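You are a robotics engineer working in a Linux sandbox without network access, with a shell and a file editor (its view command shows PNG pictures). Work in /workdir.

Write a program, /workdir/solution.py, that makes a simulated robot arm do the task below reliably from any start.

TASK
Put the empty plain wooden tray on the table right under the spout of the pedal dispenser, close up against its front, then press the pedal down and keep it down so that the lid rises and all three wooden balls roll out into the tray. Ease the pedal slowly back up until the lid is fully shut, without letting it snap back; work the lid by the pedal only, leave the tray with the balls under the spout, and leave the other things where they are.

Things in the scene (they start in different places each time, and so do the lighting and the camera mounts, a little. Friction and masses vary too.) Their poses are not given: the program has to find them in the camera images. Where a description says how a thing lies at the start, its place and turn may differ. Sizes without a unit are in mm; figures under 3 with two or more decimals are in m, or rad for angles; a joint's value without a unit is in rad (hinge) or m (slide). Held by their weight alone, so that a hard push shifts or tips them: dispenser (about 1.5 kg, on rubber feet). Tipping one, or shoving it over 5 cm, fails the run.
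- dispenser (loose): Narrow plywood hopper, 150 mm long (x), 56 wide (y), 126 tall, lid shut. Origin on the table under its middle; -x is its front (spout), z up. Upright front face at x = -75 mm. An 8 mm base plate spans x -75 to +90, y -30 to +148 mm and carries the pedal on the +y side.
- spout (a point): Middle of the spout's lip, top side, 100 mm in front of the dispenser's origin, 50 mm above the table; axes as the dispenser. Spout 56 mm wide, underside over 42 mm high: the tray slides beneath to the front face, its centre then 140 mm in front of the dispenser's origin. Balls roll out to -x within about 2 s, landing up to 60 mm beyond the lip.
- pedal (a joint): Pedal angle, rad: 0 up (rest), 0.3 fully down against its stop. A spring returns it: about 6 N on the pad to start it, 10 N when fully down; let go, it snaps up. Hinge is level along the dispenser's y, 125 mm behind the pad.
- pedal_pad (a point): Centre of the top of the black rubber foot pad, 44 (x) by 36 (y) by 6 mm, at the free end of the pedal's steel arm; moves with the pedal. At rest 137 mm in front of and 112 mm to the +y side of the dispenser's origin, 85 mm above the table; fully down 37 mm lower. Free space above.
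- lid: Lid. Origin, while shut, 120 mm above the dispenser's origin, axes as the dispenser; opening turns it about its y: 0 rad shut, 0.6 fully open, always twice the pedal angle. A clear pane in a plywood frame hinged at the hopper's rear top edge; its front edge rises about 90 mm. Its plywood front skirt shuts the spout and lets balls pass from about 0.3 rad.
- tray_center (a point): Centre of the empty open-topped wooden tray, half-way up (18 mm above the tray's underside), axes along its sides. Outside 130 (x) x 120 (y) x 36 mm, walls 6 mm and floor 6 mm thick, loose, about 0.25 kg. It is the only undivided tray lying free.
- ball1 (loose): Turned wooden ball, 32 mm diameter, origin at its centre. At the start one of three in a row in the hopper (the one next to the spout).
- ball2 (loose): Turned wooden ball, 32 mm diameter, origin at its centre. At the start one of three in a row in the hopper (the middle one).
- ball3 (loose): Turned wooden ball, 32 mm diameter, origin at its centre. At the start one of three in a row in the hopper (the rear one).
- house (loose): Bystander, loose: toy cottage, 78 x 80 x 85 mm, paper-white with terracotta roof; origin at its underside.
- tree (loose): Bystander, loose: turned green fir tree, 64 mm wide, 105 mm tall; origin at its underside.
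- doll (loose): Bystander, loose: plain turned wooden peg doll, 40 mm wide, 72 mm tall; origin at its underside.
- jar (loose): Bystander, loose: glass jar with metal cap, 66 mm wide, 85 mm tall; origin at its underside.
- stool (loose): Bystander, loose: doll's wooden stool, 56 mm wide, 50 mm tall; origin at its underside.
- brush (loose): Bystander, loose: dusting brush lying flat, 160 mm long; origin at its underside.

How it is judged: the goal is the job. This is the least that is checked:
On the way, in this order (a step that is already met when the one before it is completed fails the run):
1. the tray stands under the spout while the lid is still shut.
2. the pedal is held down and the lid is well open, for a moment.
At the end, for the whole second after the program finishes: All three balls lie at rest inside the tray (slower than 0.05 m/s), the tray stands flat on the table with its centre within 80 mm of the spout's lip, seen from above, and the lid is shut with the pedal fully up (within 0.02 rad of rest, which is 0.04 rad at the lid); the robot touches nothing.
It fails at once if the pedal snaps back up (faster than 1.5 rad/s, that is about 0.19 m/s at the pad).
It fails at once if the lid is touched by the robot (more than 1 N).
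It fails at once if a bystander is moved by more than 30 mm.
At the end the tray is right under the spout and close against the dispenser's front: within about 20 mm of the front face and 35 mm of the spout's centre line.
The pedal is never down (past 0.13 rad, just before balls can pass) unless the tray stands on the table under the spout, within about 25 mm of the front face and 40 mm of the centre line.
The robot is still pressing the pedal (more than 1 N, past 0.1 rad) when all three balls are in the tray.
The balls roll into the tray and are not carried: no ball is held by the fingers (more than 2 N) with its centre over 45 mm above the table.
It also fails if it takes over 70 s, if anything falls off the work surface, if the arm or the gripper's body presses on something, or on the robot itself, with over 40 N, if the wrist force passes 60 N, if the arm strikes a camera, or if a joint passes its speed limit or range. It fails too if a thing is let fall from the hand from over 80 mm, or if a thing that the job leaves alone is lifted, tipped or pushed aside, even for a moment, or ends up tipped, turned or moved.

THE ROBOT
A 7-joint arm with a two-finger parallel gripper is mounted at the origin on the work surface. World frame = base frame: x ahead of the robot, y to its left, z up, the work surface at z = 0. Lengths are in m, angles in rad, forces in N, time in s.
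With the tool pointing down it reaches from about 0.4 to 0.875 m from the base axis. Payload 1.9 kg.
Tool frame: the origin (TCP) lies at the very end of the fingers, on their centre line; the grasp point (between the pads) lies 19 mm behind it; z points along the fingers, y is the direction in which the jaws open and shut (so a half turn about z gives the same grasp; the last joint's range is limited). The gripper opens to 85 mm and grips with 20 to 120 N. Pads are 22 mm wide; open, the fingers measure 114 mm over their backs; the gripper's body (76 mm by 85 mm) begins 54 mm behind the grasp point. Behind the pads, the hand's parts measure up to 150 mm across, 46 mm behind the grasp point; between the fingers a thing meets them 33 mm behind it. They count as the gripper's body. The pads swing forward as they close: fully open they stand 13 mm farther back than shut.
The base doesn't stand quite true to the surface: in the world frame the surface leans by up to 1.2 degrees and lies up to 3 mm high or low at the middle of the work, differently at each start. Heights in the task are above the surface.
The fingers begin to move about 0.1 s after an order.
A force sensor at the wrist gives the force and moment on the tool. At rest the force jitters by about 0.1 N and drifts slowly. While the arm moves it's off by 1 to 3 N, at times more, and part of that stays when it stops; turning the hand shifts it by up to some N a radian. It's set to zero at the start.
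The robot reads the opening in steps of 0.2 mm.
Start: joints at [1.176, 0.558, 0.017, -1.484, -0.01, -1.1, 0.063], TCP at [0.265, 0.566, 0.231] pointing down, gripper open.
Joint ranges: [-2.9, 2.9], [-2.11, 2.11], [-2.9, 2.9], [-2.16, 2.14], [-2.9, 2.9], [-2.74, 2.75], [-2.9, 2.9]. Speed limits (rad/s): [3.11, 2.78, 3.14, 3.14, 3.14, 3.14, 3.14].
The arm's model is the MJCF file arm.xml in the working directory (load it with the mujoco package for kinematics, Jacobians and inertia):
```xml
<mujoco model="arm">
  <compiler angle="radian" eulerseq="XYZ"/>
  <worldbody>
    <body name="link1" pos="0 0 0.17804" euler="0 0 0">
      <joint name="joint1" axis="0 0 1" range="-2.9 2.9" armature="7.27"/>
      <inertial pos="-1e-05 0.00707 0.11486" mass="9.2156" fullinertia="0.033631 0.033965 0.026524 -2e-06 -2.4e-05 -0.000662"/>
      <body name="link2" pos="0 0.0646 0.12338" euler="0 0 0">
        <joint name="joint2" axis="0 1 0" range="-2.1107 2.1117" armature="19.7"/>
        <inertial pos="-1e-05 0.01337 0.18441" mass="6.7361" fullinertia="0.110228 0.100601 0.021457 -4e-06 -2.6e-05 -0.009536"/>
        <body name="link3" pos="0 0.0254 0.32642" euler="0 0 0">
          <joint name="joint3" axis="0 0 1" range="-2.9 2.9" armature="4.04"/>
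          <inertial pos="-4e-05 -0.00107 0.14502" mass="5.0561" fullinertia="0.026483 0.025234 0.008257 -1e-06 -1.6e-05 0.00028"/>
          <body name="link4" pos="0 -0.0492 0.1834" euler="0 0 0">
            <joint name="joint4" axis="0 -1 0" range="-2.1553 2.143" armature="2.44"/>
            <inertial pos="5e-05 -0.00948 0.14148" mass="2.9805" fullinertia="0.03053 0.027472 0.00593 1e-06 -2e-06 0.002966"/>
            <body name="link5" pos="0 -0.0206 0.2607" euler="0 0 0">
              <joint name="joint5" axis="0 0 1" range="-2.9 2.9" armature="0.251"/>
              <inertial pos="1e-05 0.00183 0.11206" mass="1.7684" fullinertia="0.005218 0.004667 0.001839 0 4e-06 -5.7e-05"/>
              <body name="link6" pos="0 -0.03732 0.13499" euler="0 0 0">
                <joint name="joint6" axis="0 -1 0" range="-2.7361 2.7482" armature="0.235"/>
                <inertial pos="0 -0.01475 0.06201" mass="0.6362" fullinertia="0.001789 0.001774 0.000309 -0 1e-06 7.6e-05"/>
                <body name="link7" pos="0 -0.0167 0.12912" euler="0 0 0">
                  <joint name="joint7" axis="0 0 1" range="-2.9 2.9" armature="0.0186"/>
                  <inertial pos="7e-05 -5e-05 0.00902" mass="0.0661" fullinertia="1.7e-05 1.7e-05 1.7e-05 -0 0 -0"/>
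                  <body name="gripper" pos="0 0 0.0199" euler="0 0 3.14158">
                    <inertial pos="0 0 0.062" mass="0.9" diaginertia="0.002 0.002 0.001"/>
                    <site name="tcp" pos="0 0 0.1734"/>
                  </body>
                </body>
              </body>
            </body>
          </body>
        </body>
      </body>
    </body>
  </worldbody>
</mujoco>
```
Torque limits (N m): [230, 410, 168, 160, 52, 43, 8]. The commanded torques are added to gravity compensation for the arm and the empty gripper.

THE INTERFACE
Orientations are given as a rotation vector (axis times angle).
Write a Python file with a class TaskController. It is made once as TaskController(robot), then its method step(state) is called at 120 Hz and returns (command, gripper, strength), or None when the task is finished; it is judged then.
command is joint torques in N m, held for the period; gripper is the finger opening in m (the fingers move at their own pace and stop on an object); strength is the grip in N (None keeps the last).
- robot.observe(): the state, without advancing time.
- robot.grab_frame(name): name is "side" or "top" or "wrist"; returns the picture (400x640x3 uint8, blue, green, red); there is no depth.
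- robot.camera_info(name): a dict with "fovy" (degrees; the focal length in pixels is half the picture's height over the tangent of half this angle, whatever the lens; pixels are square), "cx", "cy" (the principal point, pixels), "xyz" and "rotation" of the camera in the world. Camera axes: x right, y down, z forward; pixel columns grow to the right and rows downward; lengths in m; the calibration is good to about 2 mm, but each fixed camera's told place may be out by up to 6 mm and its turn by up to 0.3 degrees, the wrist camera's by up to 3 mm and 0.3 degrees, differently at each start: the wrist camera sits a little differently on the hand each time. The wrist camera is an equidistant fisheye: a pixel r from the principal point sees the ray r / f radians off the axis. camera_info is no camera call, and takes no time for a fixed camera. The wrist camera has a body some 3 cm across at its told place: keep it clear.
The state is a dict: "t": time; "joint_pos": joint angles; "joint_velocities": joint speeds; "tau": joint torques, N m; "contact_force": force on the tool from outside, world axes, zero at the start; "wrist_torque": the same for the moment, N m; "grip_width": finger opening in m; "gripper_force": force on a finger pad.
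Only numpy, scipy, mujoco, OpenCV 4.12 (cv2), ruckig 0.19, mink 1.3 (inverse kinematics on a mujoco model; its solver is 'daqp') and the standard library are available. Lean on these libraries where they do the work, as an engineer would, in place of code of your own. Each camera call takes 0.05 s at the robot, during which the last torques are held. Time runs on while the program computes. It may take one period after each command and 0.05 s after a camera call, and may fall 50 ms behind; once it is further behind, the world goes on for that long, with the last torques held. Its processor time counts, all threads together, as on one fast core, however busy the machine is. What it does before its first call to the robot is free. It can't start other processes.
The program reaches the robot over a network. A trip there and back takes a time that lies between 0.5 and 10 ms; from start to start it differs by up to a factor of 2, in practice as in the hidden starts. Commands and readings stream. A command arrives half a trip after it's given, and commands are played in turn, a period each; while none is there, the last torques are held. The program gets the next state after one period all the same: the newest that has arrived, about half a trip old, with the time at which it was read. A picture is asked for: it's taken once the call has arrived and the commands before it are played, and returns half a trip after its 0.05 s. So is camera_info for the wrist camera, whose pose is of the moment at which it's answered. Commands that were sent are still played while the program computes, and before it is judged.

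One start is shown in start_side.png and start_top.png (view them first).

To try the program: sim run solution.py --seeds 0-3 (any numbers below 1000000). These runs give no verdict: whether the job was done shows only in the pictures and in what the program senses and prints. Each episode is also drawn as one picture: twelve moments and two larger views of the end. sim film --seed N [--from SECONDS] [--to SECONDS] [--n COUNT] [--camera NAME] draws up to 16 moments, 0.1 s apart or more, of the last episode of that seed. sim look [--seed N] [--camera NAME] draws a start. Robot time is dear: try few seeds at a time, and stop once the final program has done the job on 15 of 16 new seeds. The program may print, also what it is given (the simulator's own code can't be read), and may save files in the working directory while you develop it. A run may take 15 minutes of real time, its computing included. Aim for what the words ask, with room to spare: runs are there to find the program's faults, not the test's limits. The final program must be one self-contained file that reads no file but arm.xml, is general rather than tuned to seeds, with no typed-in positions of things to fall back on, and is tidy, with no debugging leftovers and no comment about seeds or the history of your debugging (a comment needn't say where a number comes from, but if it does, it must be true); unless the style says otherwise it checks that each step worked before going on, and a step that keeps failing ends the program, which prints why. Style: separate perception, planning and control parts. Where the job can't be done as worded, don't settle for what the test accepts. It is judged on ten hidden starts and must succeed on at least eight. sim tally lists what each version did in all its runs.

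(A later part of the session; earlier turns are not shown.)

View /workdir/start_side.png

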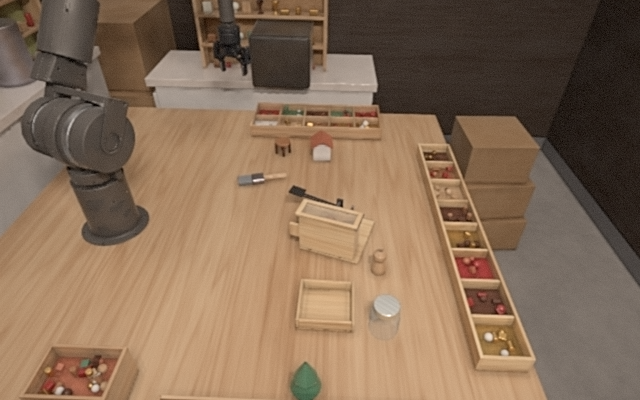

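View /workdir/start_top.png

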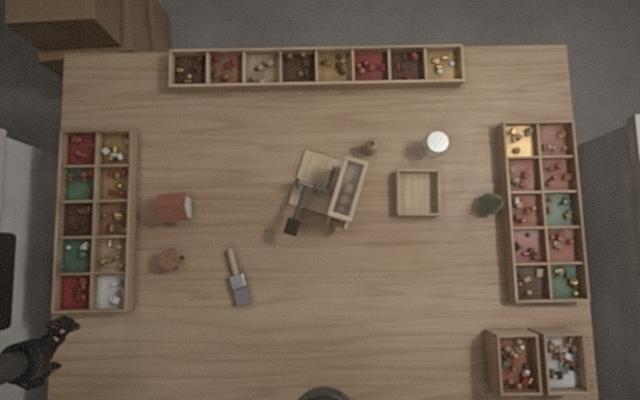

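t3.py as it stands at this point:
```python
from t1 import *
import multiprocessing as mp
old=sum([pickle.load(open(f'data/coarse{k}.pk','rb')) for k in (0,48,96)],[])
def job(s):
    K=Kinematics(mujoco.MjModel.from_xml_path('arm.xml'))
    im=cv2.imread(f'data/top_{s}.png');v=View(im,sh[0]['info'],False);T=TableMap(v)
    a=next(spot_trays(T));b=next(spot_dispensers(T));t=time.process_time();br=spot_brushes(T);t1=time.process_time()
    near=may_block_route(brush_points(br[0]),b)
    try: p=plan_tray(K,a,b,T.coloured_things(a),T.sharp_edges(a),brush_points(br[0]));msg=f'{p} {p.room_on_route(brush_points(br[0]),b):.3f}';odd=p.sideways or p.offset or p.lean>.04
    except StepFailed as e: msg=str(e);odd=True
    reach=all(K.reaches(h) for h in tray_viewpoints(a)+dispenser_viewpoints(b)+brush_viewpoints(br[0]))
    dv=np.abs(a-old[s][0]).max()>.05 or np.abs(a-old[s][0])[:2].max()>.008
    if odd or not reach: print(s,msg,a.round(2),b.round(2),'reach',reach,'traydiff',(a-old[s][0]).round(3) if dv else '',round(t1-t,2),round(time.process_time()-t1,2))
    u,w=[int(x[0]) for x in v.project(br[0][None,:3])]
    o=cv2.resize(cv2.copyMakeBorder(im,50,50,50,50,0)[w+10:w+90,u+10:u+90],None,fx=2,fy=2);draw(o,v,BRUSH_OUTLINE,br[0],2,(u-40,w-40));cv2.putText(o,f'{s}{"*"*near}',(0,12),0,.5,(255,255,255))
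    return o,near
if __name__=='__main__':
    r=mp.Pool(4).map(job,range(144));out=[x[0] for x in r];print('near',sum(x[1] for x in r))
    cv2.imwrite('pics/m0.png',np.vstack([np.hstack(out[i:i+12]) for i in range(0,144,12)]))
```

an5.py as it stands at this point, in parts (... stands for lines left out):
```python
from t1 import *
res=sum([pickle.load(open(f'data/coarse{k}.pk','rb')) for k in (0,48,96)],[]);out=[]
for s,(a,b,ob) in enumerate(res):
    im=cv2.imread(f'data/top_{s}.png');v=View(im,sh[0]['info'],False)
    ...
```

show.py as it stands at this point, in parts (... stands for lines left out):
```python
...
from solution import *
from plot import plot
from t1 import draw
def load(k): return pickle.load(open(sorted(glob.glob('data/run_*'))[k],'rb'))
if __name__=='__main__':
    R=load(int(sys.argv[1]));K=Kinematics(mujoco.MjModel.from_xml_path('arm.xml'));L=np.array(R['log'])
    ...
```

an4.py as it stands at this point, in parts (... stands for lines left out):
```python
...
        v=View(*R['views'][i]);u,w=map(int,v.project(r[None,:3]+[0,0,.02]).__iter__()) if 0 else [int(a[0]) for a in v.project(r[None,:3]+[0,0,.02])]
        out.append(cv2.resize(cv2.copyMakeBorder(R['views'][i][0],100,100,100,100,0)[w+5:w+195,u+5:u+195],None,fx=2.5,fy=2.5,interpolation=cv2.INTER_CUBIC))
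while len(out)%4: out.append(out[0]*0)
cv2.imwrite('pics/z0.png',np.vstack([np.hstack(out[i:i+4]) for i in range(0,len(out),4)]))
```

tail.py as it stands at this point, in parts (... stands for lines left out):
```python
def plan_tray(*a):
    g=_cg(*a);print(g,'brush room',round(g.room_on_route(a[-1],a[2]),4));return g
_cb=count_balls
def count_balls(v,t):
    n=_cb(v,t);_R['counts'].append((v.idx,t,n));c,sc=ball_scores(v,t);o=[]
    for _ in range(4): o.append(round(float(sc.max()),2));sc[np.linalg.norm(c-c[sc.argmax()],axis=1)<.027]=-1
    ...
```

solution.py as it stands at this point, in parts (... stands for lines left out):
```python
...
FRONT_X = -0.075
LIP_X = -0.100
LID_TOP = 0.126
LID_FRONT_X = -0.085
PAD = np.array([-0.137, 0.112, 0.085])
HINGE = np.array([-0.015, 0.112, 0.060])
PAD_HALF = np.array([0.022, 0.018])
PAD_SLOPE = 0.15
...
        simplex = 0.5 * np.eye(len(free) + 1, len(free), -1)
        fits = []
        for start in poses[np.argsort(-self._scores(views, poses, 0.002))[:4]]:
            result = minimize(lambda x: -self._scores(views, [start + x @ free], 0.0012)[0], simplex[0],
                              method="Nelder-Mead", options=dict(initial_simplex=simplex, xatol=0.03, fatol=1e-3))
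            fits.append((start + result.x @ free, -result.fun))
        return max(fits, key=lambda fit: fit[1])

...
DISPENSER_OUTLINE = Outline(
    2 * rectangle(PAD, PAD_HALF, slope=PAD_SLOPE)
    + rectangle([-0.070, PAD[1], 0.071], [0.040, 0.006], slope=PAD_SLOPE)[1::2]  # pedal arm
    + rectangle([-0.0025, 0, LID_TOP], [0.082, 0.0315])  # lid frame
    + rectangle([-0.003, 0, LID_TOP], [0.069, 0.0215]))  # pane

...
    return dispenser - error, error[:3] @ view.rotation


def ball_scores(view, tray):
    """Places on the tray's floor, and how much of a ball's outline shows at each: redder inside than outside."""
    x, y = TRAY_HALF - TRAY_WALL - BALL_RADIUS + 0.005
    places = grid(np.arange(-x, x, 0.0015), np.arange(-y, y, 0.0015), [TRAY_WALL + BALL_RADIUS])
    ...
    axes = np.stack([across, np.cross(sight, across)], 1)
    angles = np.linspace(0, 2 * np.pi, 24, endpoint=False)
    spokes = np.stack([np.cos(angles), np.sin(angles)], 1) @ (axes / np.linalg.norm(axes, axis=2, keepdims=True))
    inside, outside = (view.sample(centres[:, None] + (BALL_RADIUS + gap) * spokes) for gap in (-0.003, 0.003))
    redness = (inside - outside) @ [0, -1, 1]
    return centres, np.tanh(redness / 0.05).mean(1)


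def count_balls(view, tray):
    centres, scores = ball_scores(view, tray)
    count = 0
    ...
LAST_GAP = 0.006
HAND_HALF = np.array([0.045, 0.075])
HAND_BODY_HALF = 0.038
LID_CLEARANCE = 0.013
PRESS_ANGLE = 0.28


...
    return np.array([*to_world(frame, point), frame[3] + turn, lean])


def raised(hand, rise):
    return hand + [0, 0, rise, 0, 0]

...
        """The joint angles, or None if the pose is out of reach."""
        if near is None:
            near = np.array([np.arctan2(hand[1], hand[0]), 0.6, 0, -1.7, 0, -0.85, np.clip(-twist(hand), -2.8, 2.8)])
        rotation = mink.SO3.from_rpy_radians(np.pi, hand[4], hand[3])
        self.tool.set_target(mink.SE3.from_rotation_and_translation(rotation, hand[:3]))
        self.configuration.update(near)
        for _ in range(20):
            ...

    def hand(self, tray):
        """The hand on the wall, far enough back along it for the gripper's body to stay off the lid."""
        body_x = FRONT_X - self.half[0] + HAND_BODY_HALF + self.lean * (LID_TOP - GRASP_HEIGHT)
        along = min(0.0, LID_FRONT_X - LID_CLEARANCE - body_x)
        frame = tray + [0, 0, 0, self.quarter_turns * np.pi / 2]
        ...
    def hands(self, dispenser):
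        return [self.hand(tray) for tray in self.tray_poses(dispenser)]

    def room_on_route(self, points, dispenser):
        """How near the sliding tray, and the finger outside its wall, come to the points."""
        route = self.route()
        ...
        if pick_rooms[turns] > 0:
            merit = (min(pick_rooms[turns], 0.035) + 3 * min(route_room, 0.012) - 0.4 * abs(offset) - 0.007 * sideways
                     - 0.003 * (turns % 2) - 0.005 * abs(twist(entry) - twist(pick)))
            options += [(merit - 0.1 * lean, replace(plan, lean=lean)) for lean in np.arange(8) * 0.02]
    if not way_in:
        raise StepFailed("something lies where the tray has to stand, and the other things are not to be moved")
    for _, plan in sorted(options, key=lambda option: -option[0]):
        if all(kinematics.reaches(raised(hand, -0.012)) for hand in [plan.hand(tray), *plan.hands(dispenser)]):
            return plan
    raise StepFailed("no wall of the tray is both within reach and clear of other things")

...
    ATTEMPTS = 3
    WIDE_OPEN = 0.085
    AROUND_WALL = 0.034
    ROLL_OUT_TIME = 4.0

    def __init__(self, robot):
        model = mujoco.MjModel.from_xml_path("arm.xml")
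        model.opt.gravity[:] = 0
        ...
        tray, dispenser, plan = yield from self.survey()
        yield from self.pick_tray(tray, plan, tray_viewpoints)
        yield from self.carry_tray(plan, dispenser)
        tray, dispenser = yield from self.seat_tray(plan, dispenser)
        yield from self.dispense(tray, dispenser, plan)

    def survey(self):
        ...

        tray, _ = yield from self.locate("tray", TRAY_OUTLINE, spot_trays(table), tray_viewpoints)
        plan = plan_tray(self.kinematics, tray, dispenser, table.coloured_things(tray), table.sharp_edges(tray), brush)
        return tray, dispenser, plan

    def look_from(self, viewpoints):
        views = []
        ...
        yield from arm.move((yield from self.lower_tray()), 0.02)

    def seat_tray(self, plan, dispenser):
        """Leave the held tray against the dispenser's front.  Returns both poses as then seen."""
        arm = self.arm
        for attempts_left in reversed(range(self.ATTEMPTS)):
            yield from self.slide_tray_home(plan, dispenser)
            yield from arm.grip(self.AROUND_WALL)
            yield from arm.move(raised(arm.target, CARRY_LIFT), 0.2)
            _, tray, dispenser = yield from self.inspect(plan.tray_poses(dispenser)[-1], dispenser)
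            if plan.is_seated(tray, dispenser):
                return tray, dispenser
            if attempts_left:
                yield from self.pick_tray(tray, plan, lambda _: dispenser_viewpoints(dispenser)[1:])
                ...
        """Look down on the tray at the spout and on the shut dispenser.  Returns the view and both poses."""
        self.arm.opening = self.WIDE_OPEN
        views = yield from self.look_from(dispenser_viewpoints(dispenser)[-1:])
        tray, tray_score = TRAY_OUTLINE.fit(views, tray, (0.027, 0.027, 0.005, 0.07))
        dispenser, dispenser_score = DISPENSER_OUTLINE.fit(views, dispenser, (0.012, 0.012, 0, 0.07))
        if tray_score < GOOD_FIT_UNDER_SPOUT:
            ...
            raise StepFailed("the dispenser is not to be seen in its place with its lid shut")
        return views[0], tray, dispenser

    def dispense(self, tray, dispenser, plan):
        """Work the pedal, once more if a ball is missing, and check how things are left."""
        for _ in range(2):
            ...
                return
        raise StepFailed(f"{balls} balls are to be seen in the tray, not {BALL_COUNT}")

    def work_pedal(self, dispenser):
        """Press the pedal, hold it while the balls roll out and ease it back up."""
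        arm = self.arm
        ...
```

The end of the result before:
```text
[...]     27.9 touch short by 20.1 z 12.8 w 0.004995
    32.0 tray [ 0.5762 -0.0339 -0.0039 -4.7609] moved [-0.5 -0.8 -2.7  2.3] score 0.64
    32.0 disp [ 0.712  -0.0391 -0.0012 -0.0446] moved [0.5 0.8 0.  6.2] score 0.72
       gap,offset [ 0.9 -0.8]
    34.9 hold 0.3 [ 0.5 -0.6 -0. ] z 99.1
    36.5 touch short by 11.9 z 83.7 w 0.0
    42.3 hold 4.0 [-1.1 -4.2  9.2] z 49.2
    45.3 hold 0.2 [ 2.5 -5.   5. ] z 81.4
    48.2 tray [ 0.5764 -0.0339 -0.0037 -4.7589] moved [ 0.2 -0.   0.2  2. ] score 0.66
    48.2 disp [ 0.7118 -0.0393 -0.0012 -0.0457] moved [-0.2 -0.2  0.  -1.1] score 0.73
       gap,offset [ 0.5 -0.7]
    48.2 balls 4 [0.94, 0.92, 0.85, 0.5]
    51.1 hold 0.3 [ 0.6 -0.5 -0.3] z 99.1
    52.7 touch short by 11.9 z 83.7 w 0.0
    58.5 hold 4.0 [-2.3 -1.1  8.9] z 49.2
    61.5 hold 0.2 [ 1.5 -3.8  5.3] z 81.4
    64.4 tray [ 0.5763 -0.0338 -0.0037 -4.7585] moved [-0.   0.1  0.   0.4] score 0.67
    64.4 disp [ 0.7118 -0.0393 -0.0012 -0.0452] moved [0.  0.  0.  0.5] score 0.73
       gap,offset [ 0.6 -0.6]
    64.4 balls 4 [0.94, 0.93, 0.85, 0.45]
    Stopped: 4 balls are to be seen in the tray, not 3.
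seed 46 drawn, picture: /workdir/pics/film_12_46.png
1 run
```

```bash
cd /workdir; cat > an8.py <<'E'
from show import *
K=Kinematics(mujoco.MjModel.from_xml_path('arm.xml'))
old=sum([pickle.load(open(f'data/coarse{k}.pk','rb')) for k in (0,48,96)],[]);B=np.array([o[1] for o in old])
print('x',np.sort(B[:,0])[:10].round(3));print('pad r',np.sort([np.hypot(*hand_on_pad(b)[:2]) for b in B])[:12].round(3))
print('entry r',np.sort([np.hypot(*TrayPlan(0,0,False,0).hands(b)[0][:2]) for b in B])[:12].round(3))
R=load(-4);d=[f for f in R['fits'] if f[0]=='disp' and len(f[1])==2][0][4];b=[f for f in R['fits'] if f[0]=='brush'][0][4]
print('tip',to_local(d,to_world(b,[[.079,.009,0],[.079,-.009,0]])).round(4))
out=[]
for k in range(1,len(glob.glob('data/run_*'))):
    R=load(k)
    for i,t,n in R['counts'][-1:]:
        for j in ([f[1][0] for f in R['fits'] if f[0]=='tray' and len(f[1])==1 and f[1][0]>0][0],i):
            v=View(*R['views'][j]);c,sc=ball_scores(v,t);u,w=[int(a[0]) for a in v.project(t[None,:3])]
            im=cv2.resize(cv2.copyMakeBorder(R['views'][j][0],100,100,100,100,0)[w+22:w+178,u+22:u+178],None,fx=3,fy=3,interpolation=cv2.INTER_CUBIC)
            for _ in range(4):
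                m=sc.argmax();a,b_=v.project(c[m][None]);cv2.putText(im,f'{sc[m]:.2f}',(int((a[0]-u+78)*3)-18,int((b_[0]-w+78)*3)),0,.6,(0,255,0),2);sc[np.linalg.norm(c-c[m],axis=1)<.027]=-1
            out.append(im)
while len(out)%4: out.append(out[0]*0)
cv2.imwrite('pics/z0.png',np.vstack([np.hstack(out[i:i+4]) for i in range(0,len(out),4)]))
E
python an8.py; python show.py -3
```

View /workdir/pics/z0.png

View /workdir/pics/v.png

```text
x [0.578 0.578 0.587 0.591 0.597 0.6   0.606 0.61  0.61  0.61 ]
pad r [0.458 0.46  0.473 0.478 0.479 0.48  0.483 0.483 0.489 0.491 0.493 0.497]
entry r [0.396 0.396 0.427 0.428 0.432 0.433 0.436 0.437 0.438 0.44  0.44  0.441]
tip [[-0.195   0.0422  0.0003]
 [-0.2014  0.0254  0.0003]]
```

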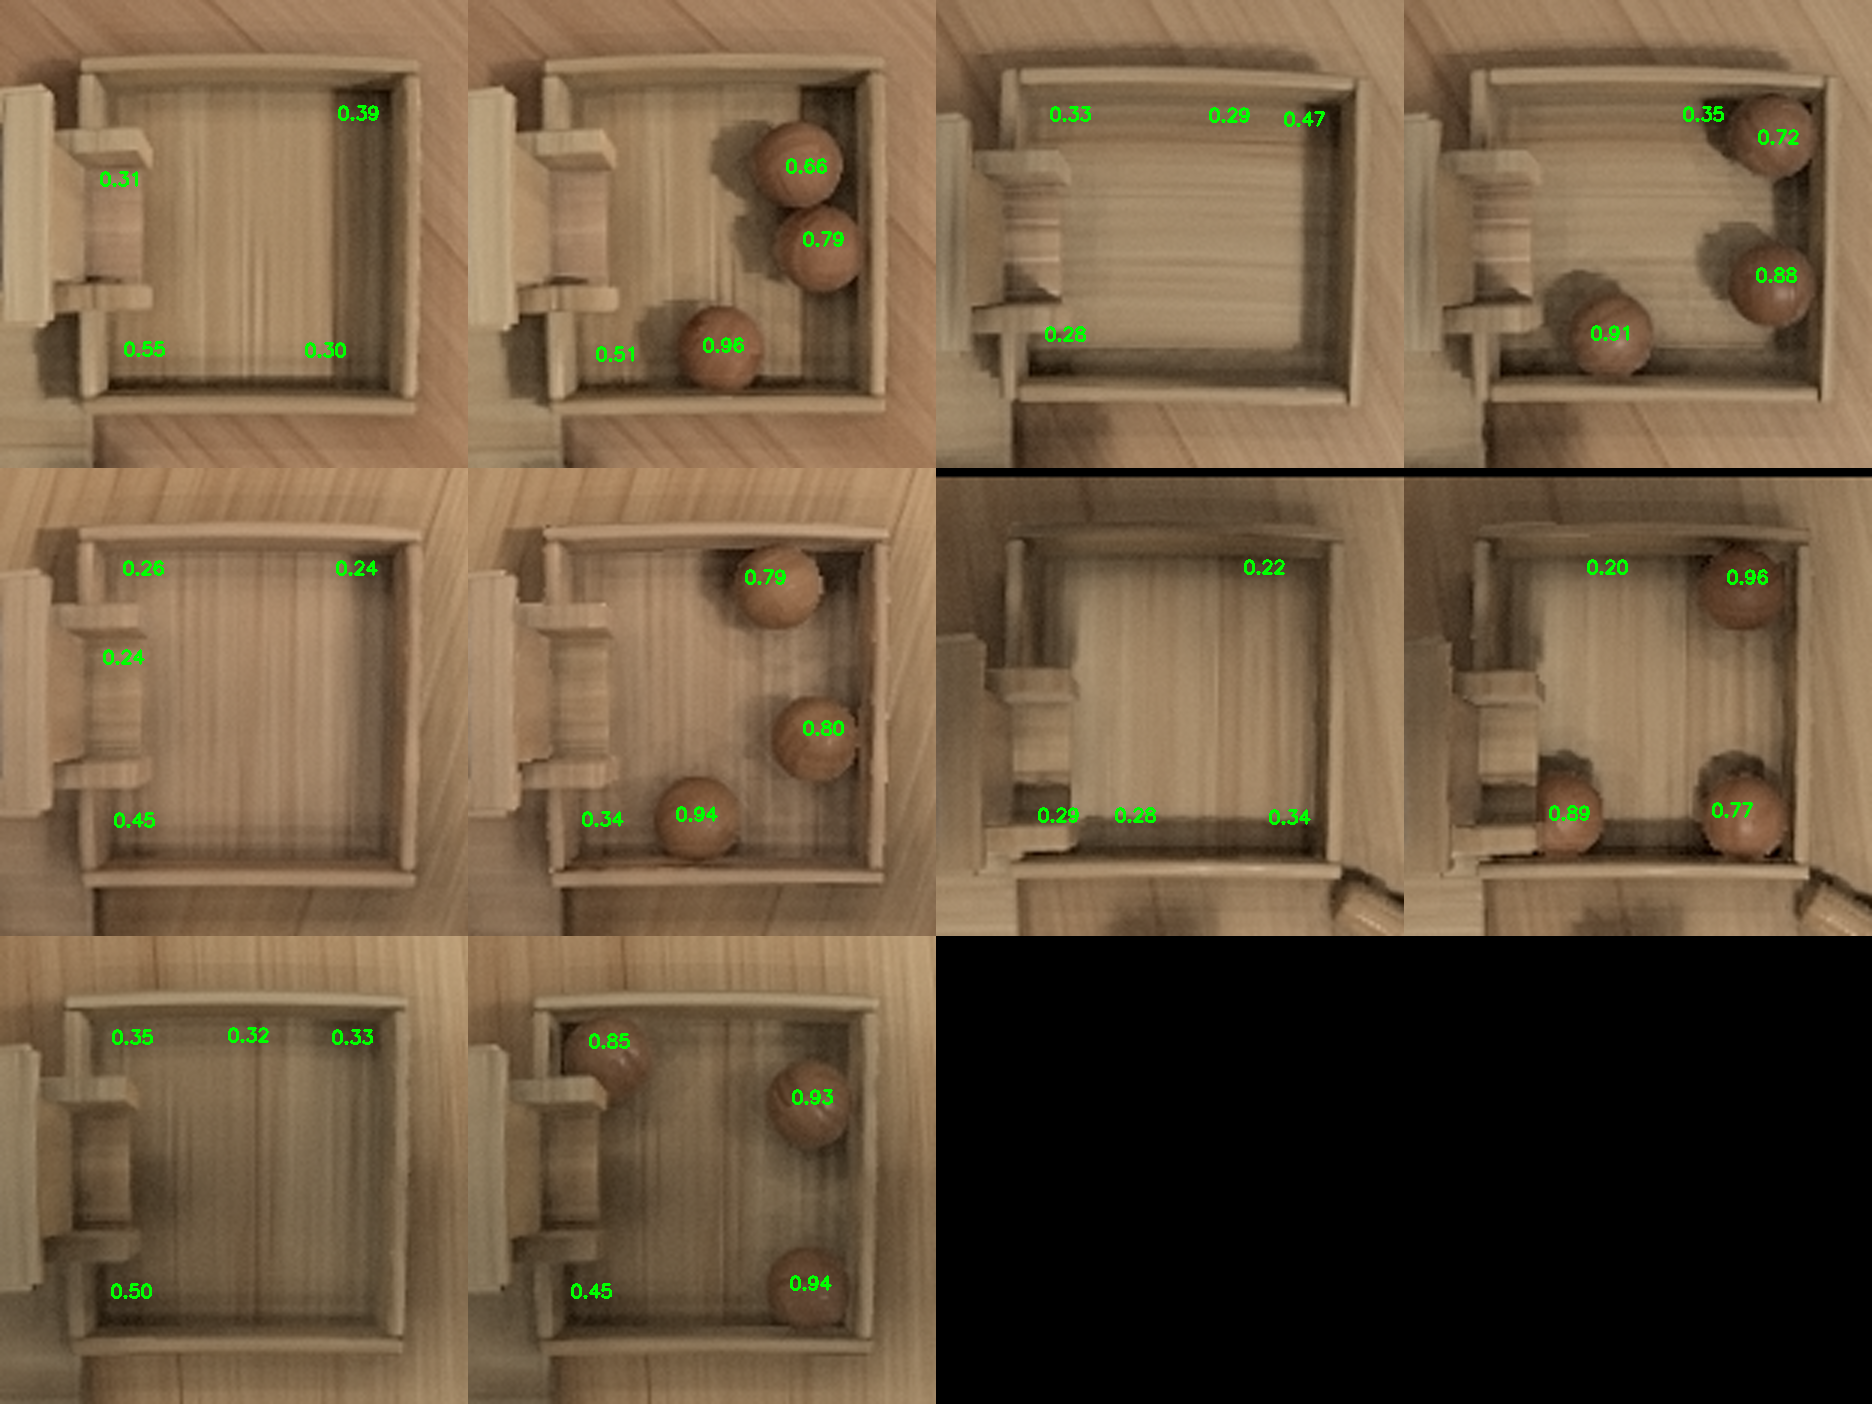

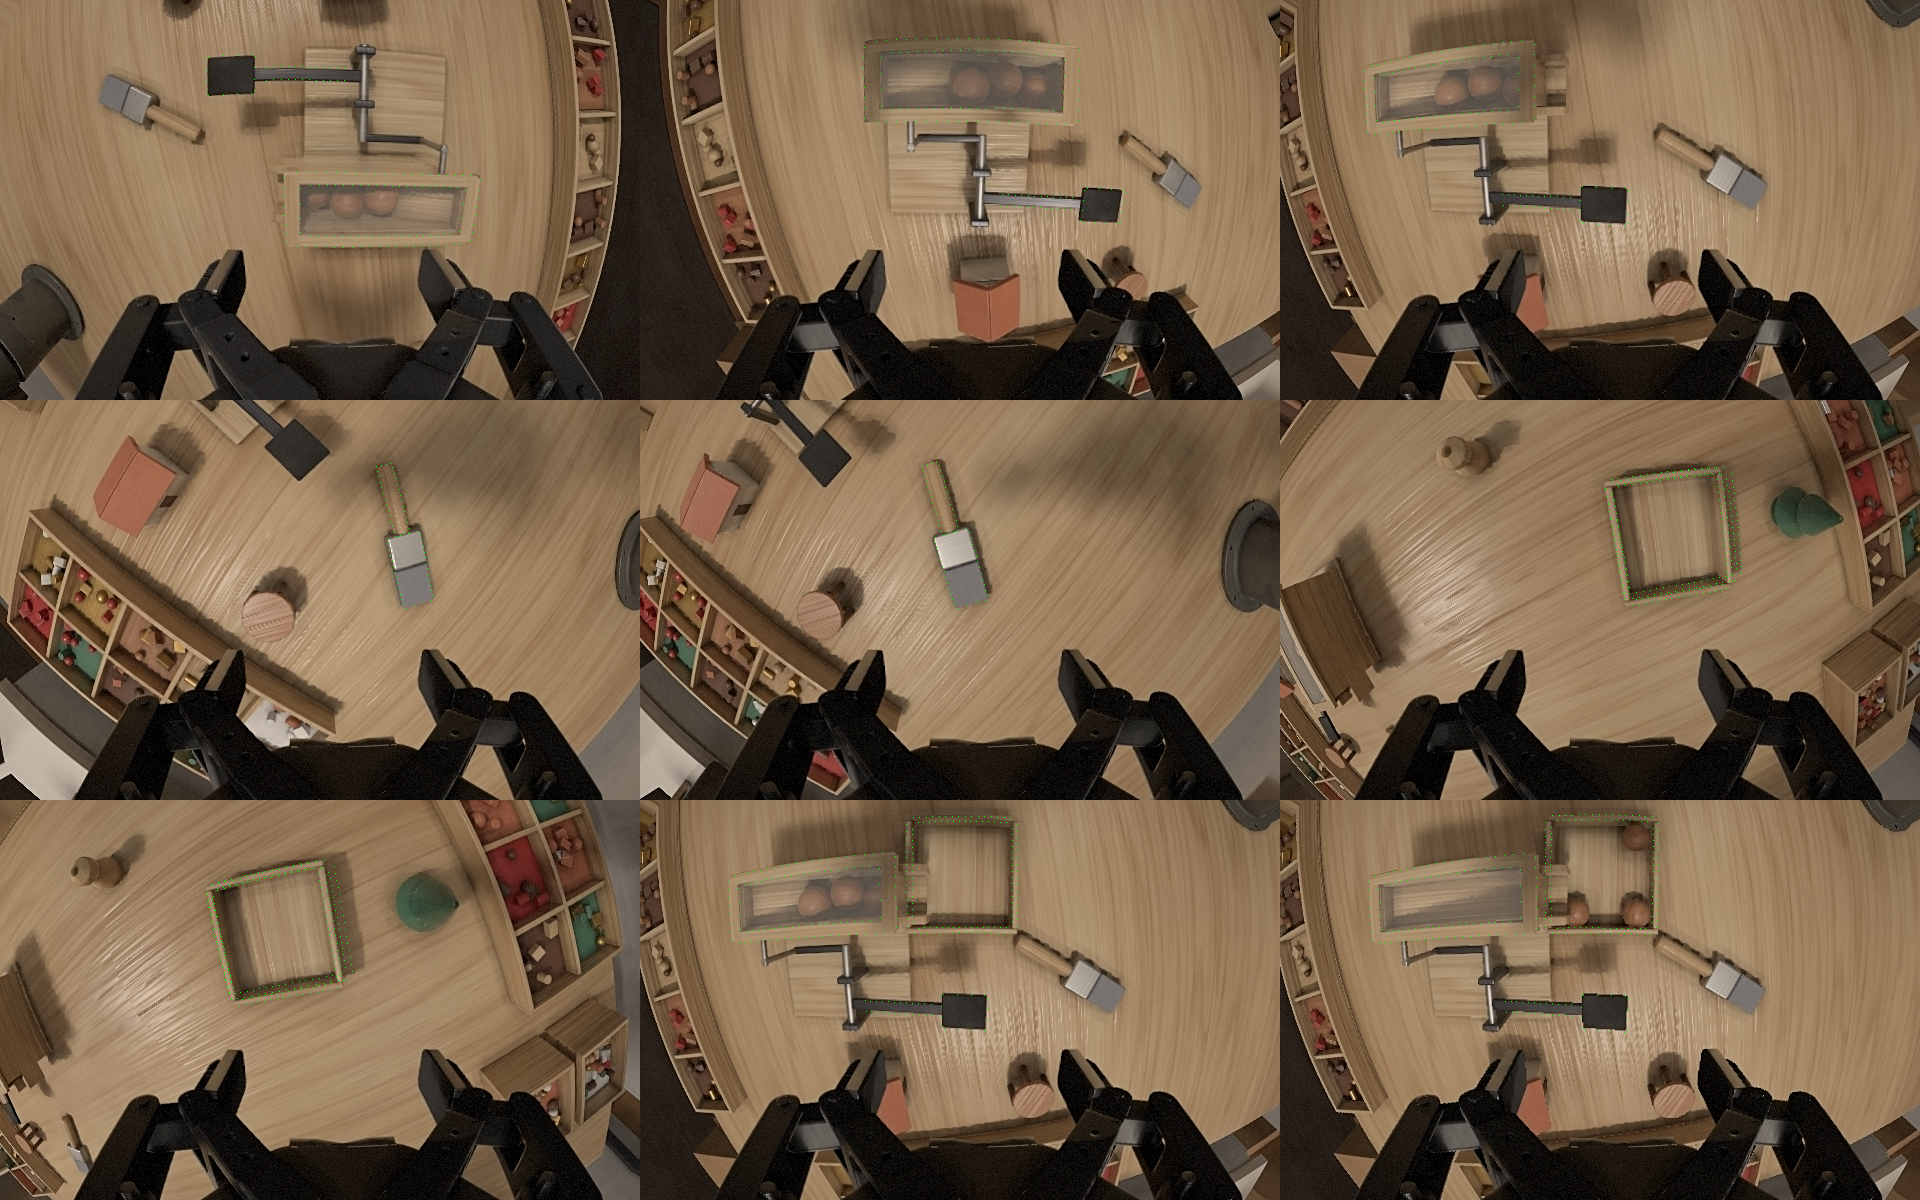

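```bash
cd /workdir; python - <<'E'
s=open('solution.py').read()
def rep(a,b):
    global s
    assert a in s,a
    s=s.replace(a,b)
def between(a,b,new):
    global s
    i=s.index(a);j=s.index(b,i);s=s[:i]+new+s[j:]
rep('''def ball_scores(view, tray):
    """Places on the tray's floor, and how much of a ball's outline shows at each: redder inside than outside."""''','''def ball_scores(view, empty_view, tray):
    """Places in the tray, and how clearly a ball-sized disc has turned redder at each since it was empty."""''')
rep('''    inside, outside = (view.sample(centres[:, None] + (BALL_RADIUS + gap) * spokes) for gap in (-0.003, 0.003))
''','''    rings = (centres[:, None] + (BALL_RADIUS + gap) * spokes for gap in (-0.003, 0.003))
    inside, outside = (view.sample(ring) - empty_view.sample(ring) for ring in rings)
''')
between("def count_balls","# -----",'''def count_balls(view, empty_view, tray):
    centres, scores = ball_scores(view, empty_view, tray)
    count = 0
    while count < BALL_COUNT and scores.max() > 0.45:
        scores[np.linalg.norm(centres - centres[scores.argmax()], axis=1) < 1.7 * BALL_RADIUS] = 0
        count += 1
    return count


''')
rep('''            result = minimize(lambda x: -self._scores(views, [start + x @ free], 0.0012)[0], simplex[0],
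                              method="Nelder-Mead", options=dict(initial_simplex=simplex, xatol=0.03, fatol=1e-3))''','''            result = minimize(lambda x: -self._scores(views, [start + x @ free], 0.0012)[0], simplex[0],
                              method="Nelder-Mead", bounds=[(-1.5, 1.5)] * len(free),
                              options=dict(initial_simplex=simplex, xatol=0.03, fatol=1e-3))''')
rep("(0.027, 0.027, 0.005, 0.07)","(0.027, 0.027, 0, 0.07)")
rep("LID_FRONT_X = -0.085\n","LID_FRONT_X = -0.085\nLID_HALF_WIDTH = 0.0315\n");rep("[0.082, 0.0315]","[0.082, LID_HALF_WIDTH]")
rep("LID_CLEARANCE = 0.013\n","CAMERA_IN_TOOL = np.array([0.075, -0.006, -0.142])\nCAMERA_RADIUS = 0.015\nLID_CLEARANCE = 0.010\n")
rep("body_x = FRONT_X - self.half[0] + HAND_BODY_HALF + self.lean * (LID_TOP - GRASP_HEIGHT)","body_x = (FRONT_X - self.half[0] + HAND_BODY_HALF / np.cos(self.lean)\n                  + (LID_TOP - GRASP_HEIGHT) * np.tan(self.lean))")
rep("    def room_on_route(",'''    def camera_clears_lid(self):
        """Whether the wrist camera stays above or beside the lid when the tray is seated."""
        hand = self.hands(np.zeros(4))[-1]
        _, y, z = hand[:3] + tool_rotation(hand).as_matrix() @ CAMERA_IN_TOOL
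        return max(z - LID_TOP, -y - LID_HALF_WIDTH) - CAMERA_RADIUS > LID_CLEARANCE

    def room_on_route(''')
rep("def raised(hand",'''def tool_rotation(hand):
    return mink.SO3.from_rpy_radians(np.pi, hand[4], hand[3])


def raised(hand''')
rep('''        rotation = mink.SO3.from_rpy_radians(np.pi, hand[4], hand[3])
        self.tool.set_target(mink.SE3.from_rotation_and_translation(rotation, hand[:3]))''','''        self.tool.set_target(mink.SE3.from_rotation_and_translation(tool_rotation(hand), hand[:3]))''')
rep("for lean in np.arange(8) * 0.02]","for lean in np.arange(12) * 0.03]")
rep("        if all(kinematics.reaches(raised(hand, -0.012)) for hand in [plan.hand(tray), *plan.hands(dispenser)]):\n","        hands = [*plan.hands(dispenser), plan.hand(tray)]\n        if plan.camera_clears_lid() and all(kinematics.reaches(raised(hand, -0.015)) for hand in hands):\n")
rep('''        tray, dispenser = yield from self.seat_tray(plan, dispenser)
        yield from self.dispense(tray, dispenser, plan)''','''        empty_view, tray, dispenser = yield from self.seat_tray(plan, dispenser)
        yield from self.dispense(empty_view, tray, dispenser, plan)''')
rep("Returns both poses as then seen.","Returns what `inspect` then gives.")
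rep("            _, tray, dispenser = yield from self.inspect(plan","            view, tray, dispenser = yield from self.inspect(plan")
rep("                return tray, dispenser\n","                return view, tray, dispenser\n")
between("    def dispense(","    def work_pedal",'''    def dispense(self, empty_view, tray, dispenser, plan):
        """Work the pedal, again while a ball is missing and there is time, and check how things are left."""
        while True:
            began = self.arm.state["t"]
            yield from self.work_pedal(dispenser)
            view, tray, dispenser = yield from self.inspect(tray, dispenser)
            if not plan.is_seated(tray, dispenser):
                raise StepFailed("the tray has moved away from the spout")
            balls = count_balls(view, empty_view, tray)
            if balls == BALL_COUNT:
                return
            now = self.arm.state["t"]
            if now + (now - began) > self.FINISH_BY:
                raise StepFailed(f"only {balls} of the balls are to be seen in the tray")

''')
rep("    ROLL_OUT_TIME = 4.0\n","    ROLL_OUT_TIME = 4.0\n    FINISH_BY = 67.0\n")
open('solution.py','w').write(s)
s=open('tail.py').read()
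rep("def count_balls(v,t):","def count_balls(v,e,t):");rep("_cb(v,t)","_cb(v,e,t)");rep("ball_scores(v,t)","ball_scores(v,e,t)")
open('tail.py','w').write(s)
E
python - <<'E'
from show import *
for k in range(1,len(glob.glob('data/run_*'))):
    R=load(k)
    for i,t,n in R['counts'][-1:]:
        j=[f[1][0] for f in R['fits'] if f[0]=='tray' and len(f[1])==1 and f[1][0]>0][0]
        c,sc=ball_scores(View(*R['views'][i]),View(*R['views'][j]),t);o=[]
        for _ in range(5): m=sc.argmax();o.append(round(float(sc[m]),2));sc[np.linalg.norm(c-c[m],axis=1)<.027]=-1
        print(o)
E
OMP_NUM_THREADS=1 python t3.py | sort -n | sed 's/TrayPlan//; s/np.float64//; s/reach True traydiff//' | grep -v 'lean=(0.0)'
cat solution.py tail.py > dev.py; for s in 61 11 63; do sim run dev.py --seeds $s; done
```

```text
[0.97, 0.8, 0.6, 0.14, 0.09]
[0.91, 0.89, 0.74, 0.06, 0.05]
[0.95, 0.94, 0.85, 0.06, 0.05]
[0.98, 0.91, 0.82, 0.13, 0.11]
[0.95, 0.94, 0.84, 0.16, 0.15]
near 36
11 (quarter_turns=3, lean=(0.06), sideways=True, offset=0.0) 0.009 [ 0.46 -0.17  0.    0.08] [ 0.65  0.01  0.   -0.69]   0.14 0.04
17 (quarter_turns=0, lean=(0.06), sideways=False, offset=0.0) 0.082 [ 0.5  -0.21  0.   -0.4 ] [ 0.61 -0.06  0.   -0.54]   0.16 0.06
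19 something lies where the tray has to stand, and the other things are not to be moved [ 0.52 -0.23  0.    0.51] [ 0.59  0.19  0.   -0.52]  [-0.004 -0.008  0.     0.003] 0.14 0.03
20 something lies where the tray has to stand, and the other things are not to be moved [ 0.49 -0.31  0.   -0.49] [ 0.6   0.17  0.   -0.03]   0.15 0.03
61 (quarter_turns=0, lean=(0.21), sideways=False, offset=-0.008) 0.059 [ 0.54 -0.25  0.   -0.55] [ 0.58  0.04  0.   -0.26]   0.2 0.41
67 (quarter_turns=1, lean=(0.06), sideways=False, offset=0.0) 0.057 [ 0.42 -0.24  0.   -0.2 ] [ 0.61 -0.06  0.   -0.47]   0.16 0.16
71 (quarter_turns=3, lean=(0.15), sideways=True, offset=-0.008) 0.048 [ 0.59 -0.29  0.   -0.4 ] [ 0.58  0.05  0.   -0.19]   0.15 0.28
102 something lies where the tray has to stand, and the other things are not to be moved [ 0.69 -0.14  0.    0.27] [ 0.63  0.14  0.   -0.26]   0.16 0.03
111 (quarter_turns=3, lean=(0.06), sideways=False, offset=0.0) 0.082 [ 0.5  -0.33  0.   -0.5 ] [ 0.61  0.02  0.   -0.16]   0.16 0.05
seed 61: ran (49.73 s, 2.6 s of it while the program computed)
  peaks (forces smoothed over 0.04 s; joint_speed as a share of its limit): {'wrist_N': 9.84, 'joint_speed': 0.5}
  printed:
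    6.7 disp [ 0.5746  0.0472 -0.004  -0.2966] moved [ 0.3  5.4 -4.  -2.9] score 0.82
    6.7 disp [ 0.5729  0.0435 -0.004  -0.2959] moved [-1.8 -3.7  0.   0.6] score 0.87
    10.8 tray [ 0.5232 -0.2406 -0.0072 -0.5751] moved [ 0.6  1.6 -7.2  1.5] score 0.85
    10.8 tray [ 0.5242 -0.2471 -0.0056  1.0035] moved [ 1.6 -4.9 -5.6  9.4] score 0.5
    TrayPlan(quarter_turns=0, lean=np.float64(0.24), sideways=False, offset=-0.008) brush room inf
    15.3 touch None w 0.03404
    21.0 touch None w 0.004995
    22.9 touch short by 13.2 z 9.2 w 0.004995
    24.8 touch None w 0.004995
    26.5 touch short by 6.7 z 11.3 w 0.004995
    27.8 touch short by 20.2 z 9.4 w 0.004995
    32.1 tray [ 0.4384  0.0773 -0.004  -0.2959] moved [ 0.8 -1.2  0.   0.3] score 0.69
    32.1 disp [ 0.5742  0.0453 -0.004  -0.2853] moved [ 0.4 -0.   0.  11. ] score 0.81
       gap,offset [-0.7 -7.5]
    34.9 hold 0.3 [-2.5 -1.5 -0.1] z 96.3
    36.4 touch short by 13.1 z 82.2 w 0.0
    42.2 hold 4.0 [-3.5 -3.3  9.1] z 47.6
    45.2 hold 0.2 [-1.  -2.3  4.9] z 79.9
    48.0 tray [ 0.438   0.0774 -0.004  -0.3006] moved [-0.4  0.   0.  -4.7] score 0.72
    48.0 disp [ 0.5741  0.0453 -0.004  -0.2948] moved [-0.1  0.   0.  -9.5] score 0.82
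       gap,offset [-0.5 -8.9]
    48.0 balls 3 [1.0, 0.99, 0.98, 0.13]
    Done: the three balls are in the tray under the spout and the lid is shut.
seed 61 drawn, picture: /workdir/pics/film_13_61.png
1 run
seed 11: ran (53.97 s, 2.38 s of it while the program computed)
  peaks (forces smoothed over 0.04 s; joint_speed as a share of its limit): {'wrist_N': 17.01, 'joint_speed': 0.5}
  printed:
    6.6 disp [ 0.6313  0.0365 -0.0038 -0.7096] moved [ 7.2  2.6 -3.8 -8.2] score 0.84
    6.6 disp [ 0.6308  0.0289 -0.0038 -0.7136] moved [-0.5 -7.6  0.  -4. ] score 0.88
    9.2 brush [ 0.3808  0.1914 -0.0017  5.7651] moved [ 5.2  1.3 -1.7  5.5] score 0.87
    12.6 tray [ 0.4386 -0.1529 -0.0055  0.0606] moved [ 7.4 -1.4 -5.5 -5.3] score 0.76
    12.6 tray [ 0.4334 -0.148  -0.0046  1.6309] moved [ 2.2  3.6 -4.6 -5.8] score 0.47
    TrayPlan(quarter_turns=3, lean=np.float64(0.21), sideways=True, offset=-0.008) brush room 0.0129
    17.5 touch None w 0.03404
    22.6 touch None w 0.004995
    24.5 touch short by 12.8 z 8.9 w 0.004995
    29.2 touch None w 0.004995
    30.7 touch short by 7.6 z 10.9 w 0.004995
    32.0 touch short by 20.2 z 9.1 w 0.004995
    36.2 tray [ 0.5243  0.1136 -0.0038 -5.426 ] moved [ 0.7 -1.2  0.  -2. ] score 0.63
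    36.2 disp [ 0.631   0.033  -0.0038 -0.7076] moved [-0.   0.3  0.   4. ] score 0.82
       gap,offset [-1.5 -8.1]
    39.0 hold 0.3 [0.2 0.9 0.4] z 96.5
    40.6 touch short by 12.2 z 81.3 w 0.0
    46.4 hold 4.0 [-0.7 -2.   9.7] z 46.9
    49.4 hold 0.2 [0.6 1.9 6.1] z 79.0
    52.2 tray [ 0.5241  0.1136 -0.0038 -5.4244] moved [-0.1  0.1  0.   1.5] score 0.66
    52.2 disp [ 0.6305  0.032  -0.0038 -0.7075] moved [-0.5 -1.   0.   0.1] score 0.82
       gap,offset [-1.1 -7.1]
    52.2 balls 3 [1.0, 0.98, 0.97, 0.28]
    Done: the three balls are in the tray under the spout and the lid is shut.
seed 11 drawn, picture: /workdir/pics/film_14_11.png
1 run
seed 63: ran (53.73 s, 3.0 s of it while the program computed)
  peaks (forces smoothed over 0.04 s; joint_speed as a share of its limit): {'wrist_N': 13.48, 'joint_speed': 0.5}
  printed:
    6.6 disp [ 0.621   0.1682  0.0015 -0.3071] moved [ 5.3  8.1  1.5 -4.9] score 0.84
    6.6 disp [ 0.6196  0.1676  0.0015 -0.3058] moved [-1.4 -0.6  0.   1.3] score 0.88
    9.2 brush [0.3745 0.2775 0.0103 0.1737] moved [ 5.6  5.8 10.3 16.6] score 0.86
    13.4 tray [ 0.4254 -0.3081  0.0022 -0.1408] moved [ 5.3  9.7  2.2 -0.9] score 0.76
    13.4 tray [ 0.4309 -0.3038  0.0026  1.4378] moved [10.8 13.9  2.6  6.8] score 0.46
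    TrayPlan(quarter_turns=3, lean=np.float64(0.03), sideways=True, offset=-0.024) brush room 0.0095
    18.2 touch None w 0.03404
    24.0 touch None w 0.004995
    25.5 touch short by 15.3 z 16.8 w 0.004995
    29.6 touch None w 0.004995
    30.7 touch short by 9.0 z 18.9 w 0.004995
    32.1 touch short by 19.5 z 16.4 w 0.004995
    36.2 tray [ 0.4819  0.1844  0.0015 -5.0054] moved [-2.5 -1.3  0.  13.4] score 0.7
    36.2 disp [ 0.6208  0.1681  0.0015 -0.3057] moved [0.5 0.2 0.  0.8] score 0.81
       gap,offset [  2.4 -26.3]
    39.0 hold 0.3 [-0.6 -0.1  0.1] z 101.7
    40.4 touch short by 14.4 z 88.9 w 0.0
    46.2 hold 4.0 [-2.7 -1.3  9.3] z 54.4
    49.2 hold 0.2 [ 1.5 -0.3  5.4] z 86.5
    52.0 tray [ 0.4819  0.1843  0.0015 -5.0053] moved [ 0.  -0.1  0.   0.1] score 0.73
    52.0 disp [ 0.6208  0.1682  0.0015 -0.3057] moved [ 0.   0.1  0.  -0.1] score 0.81
       gap,offset [  2.3 -26.4]
    52.0 balls 3 [1.0, 1.0, 0.95, 0.15]
    Done: the three balls are in the tray under the spout and the lid is shut.
seed 63 drawn, picture: /workdir/pics/film_15_63.png
1 run
```

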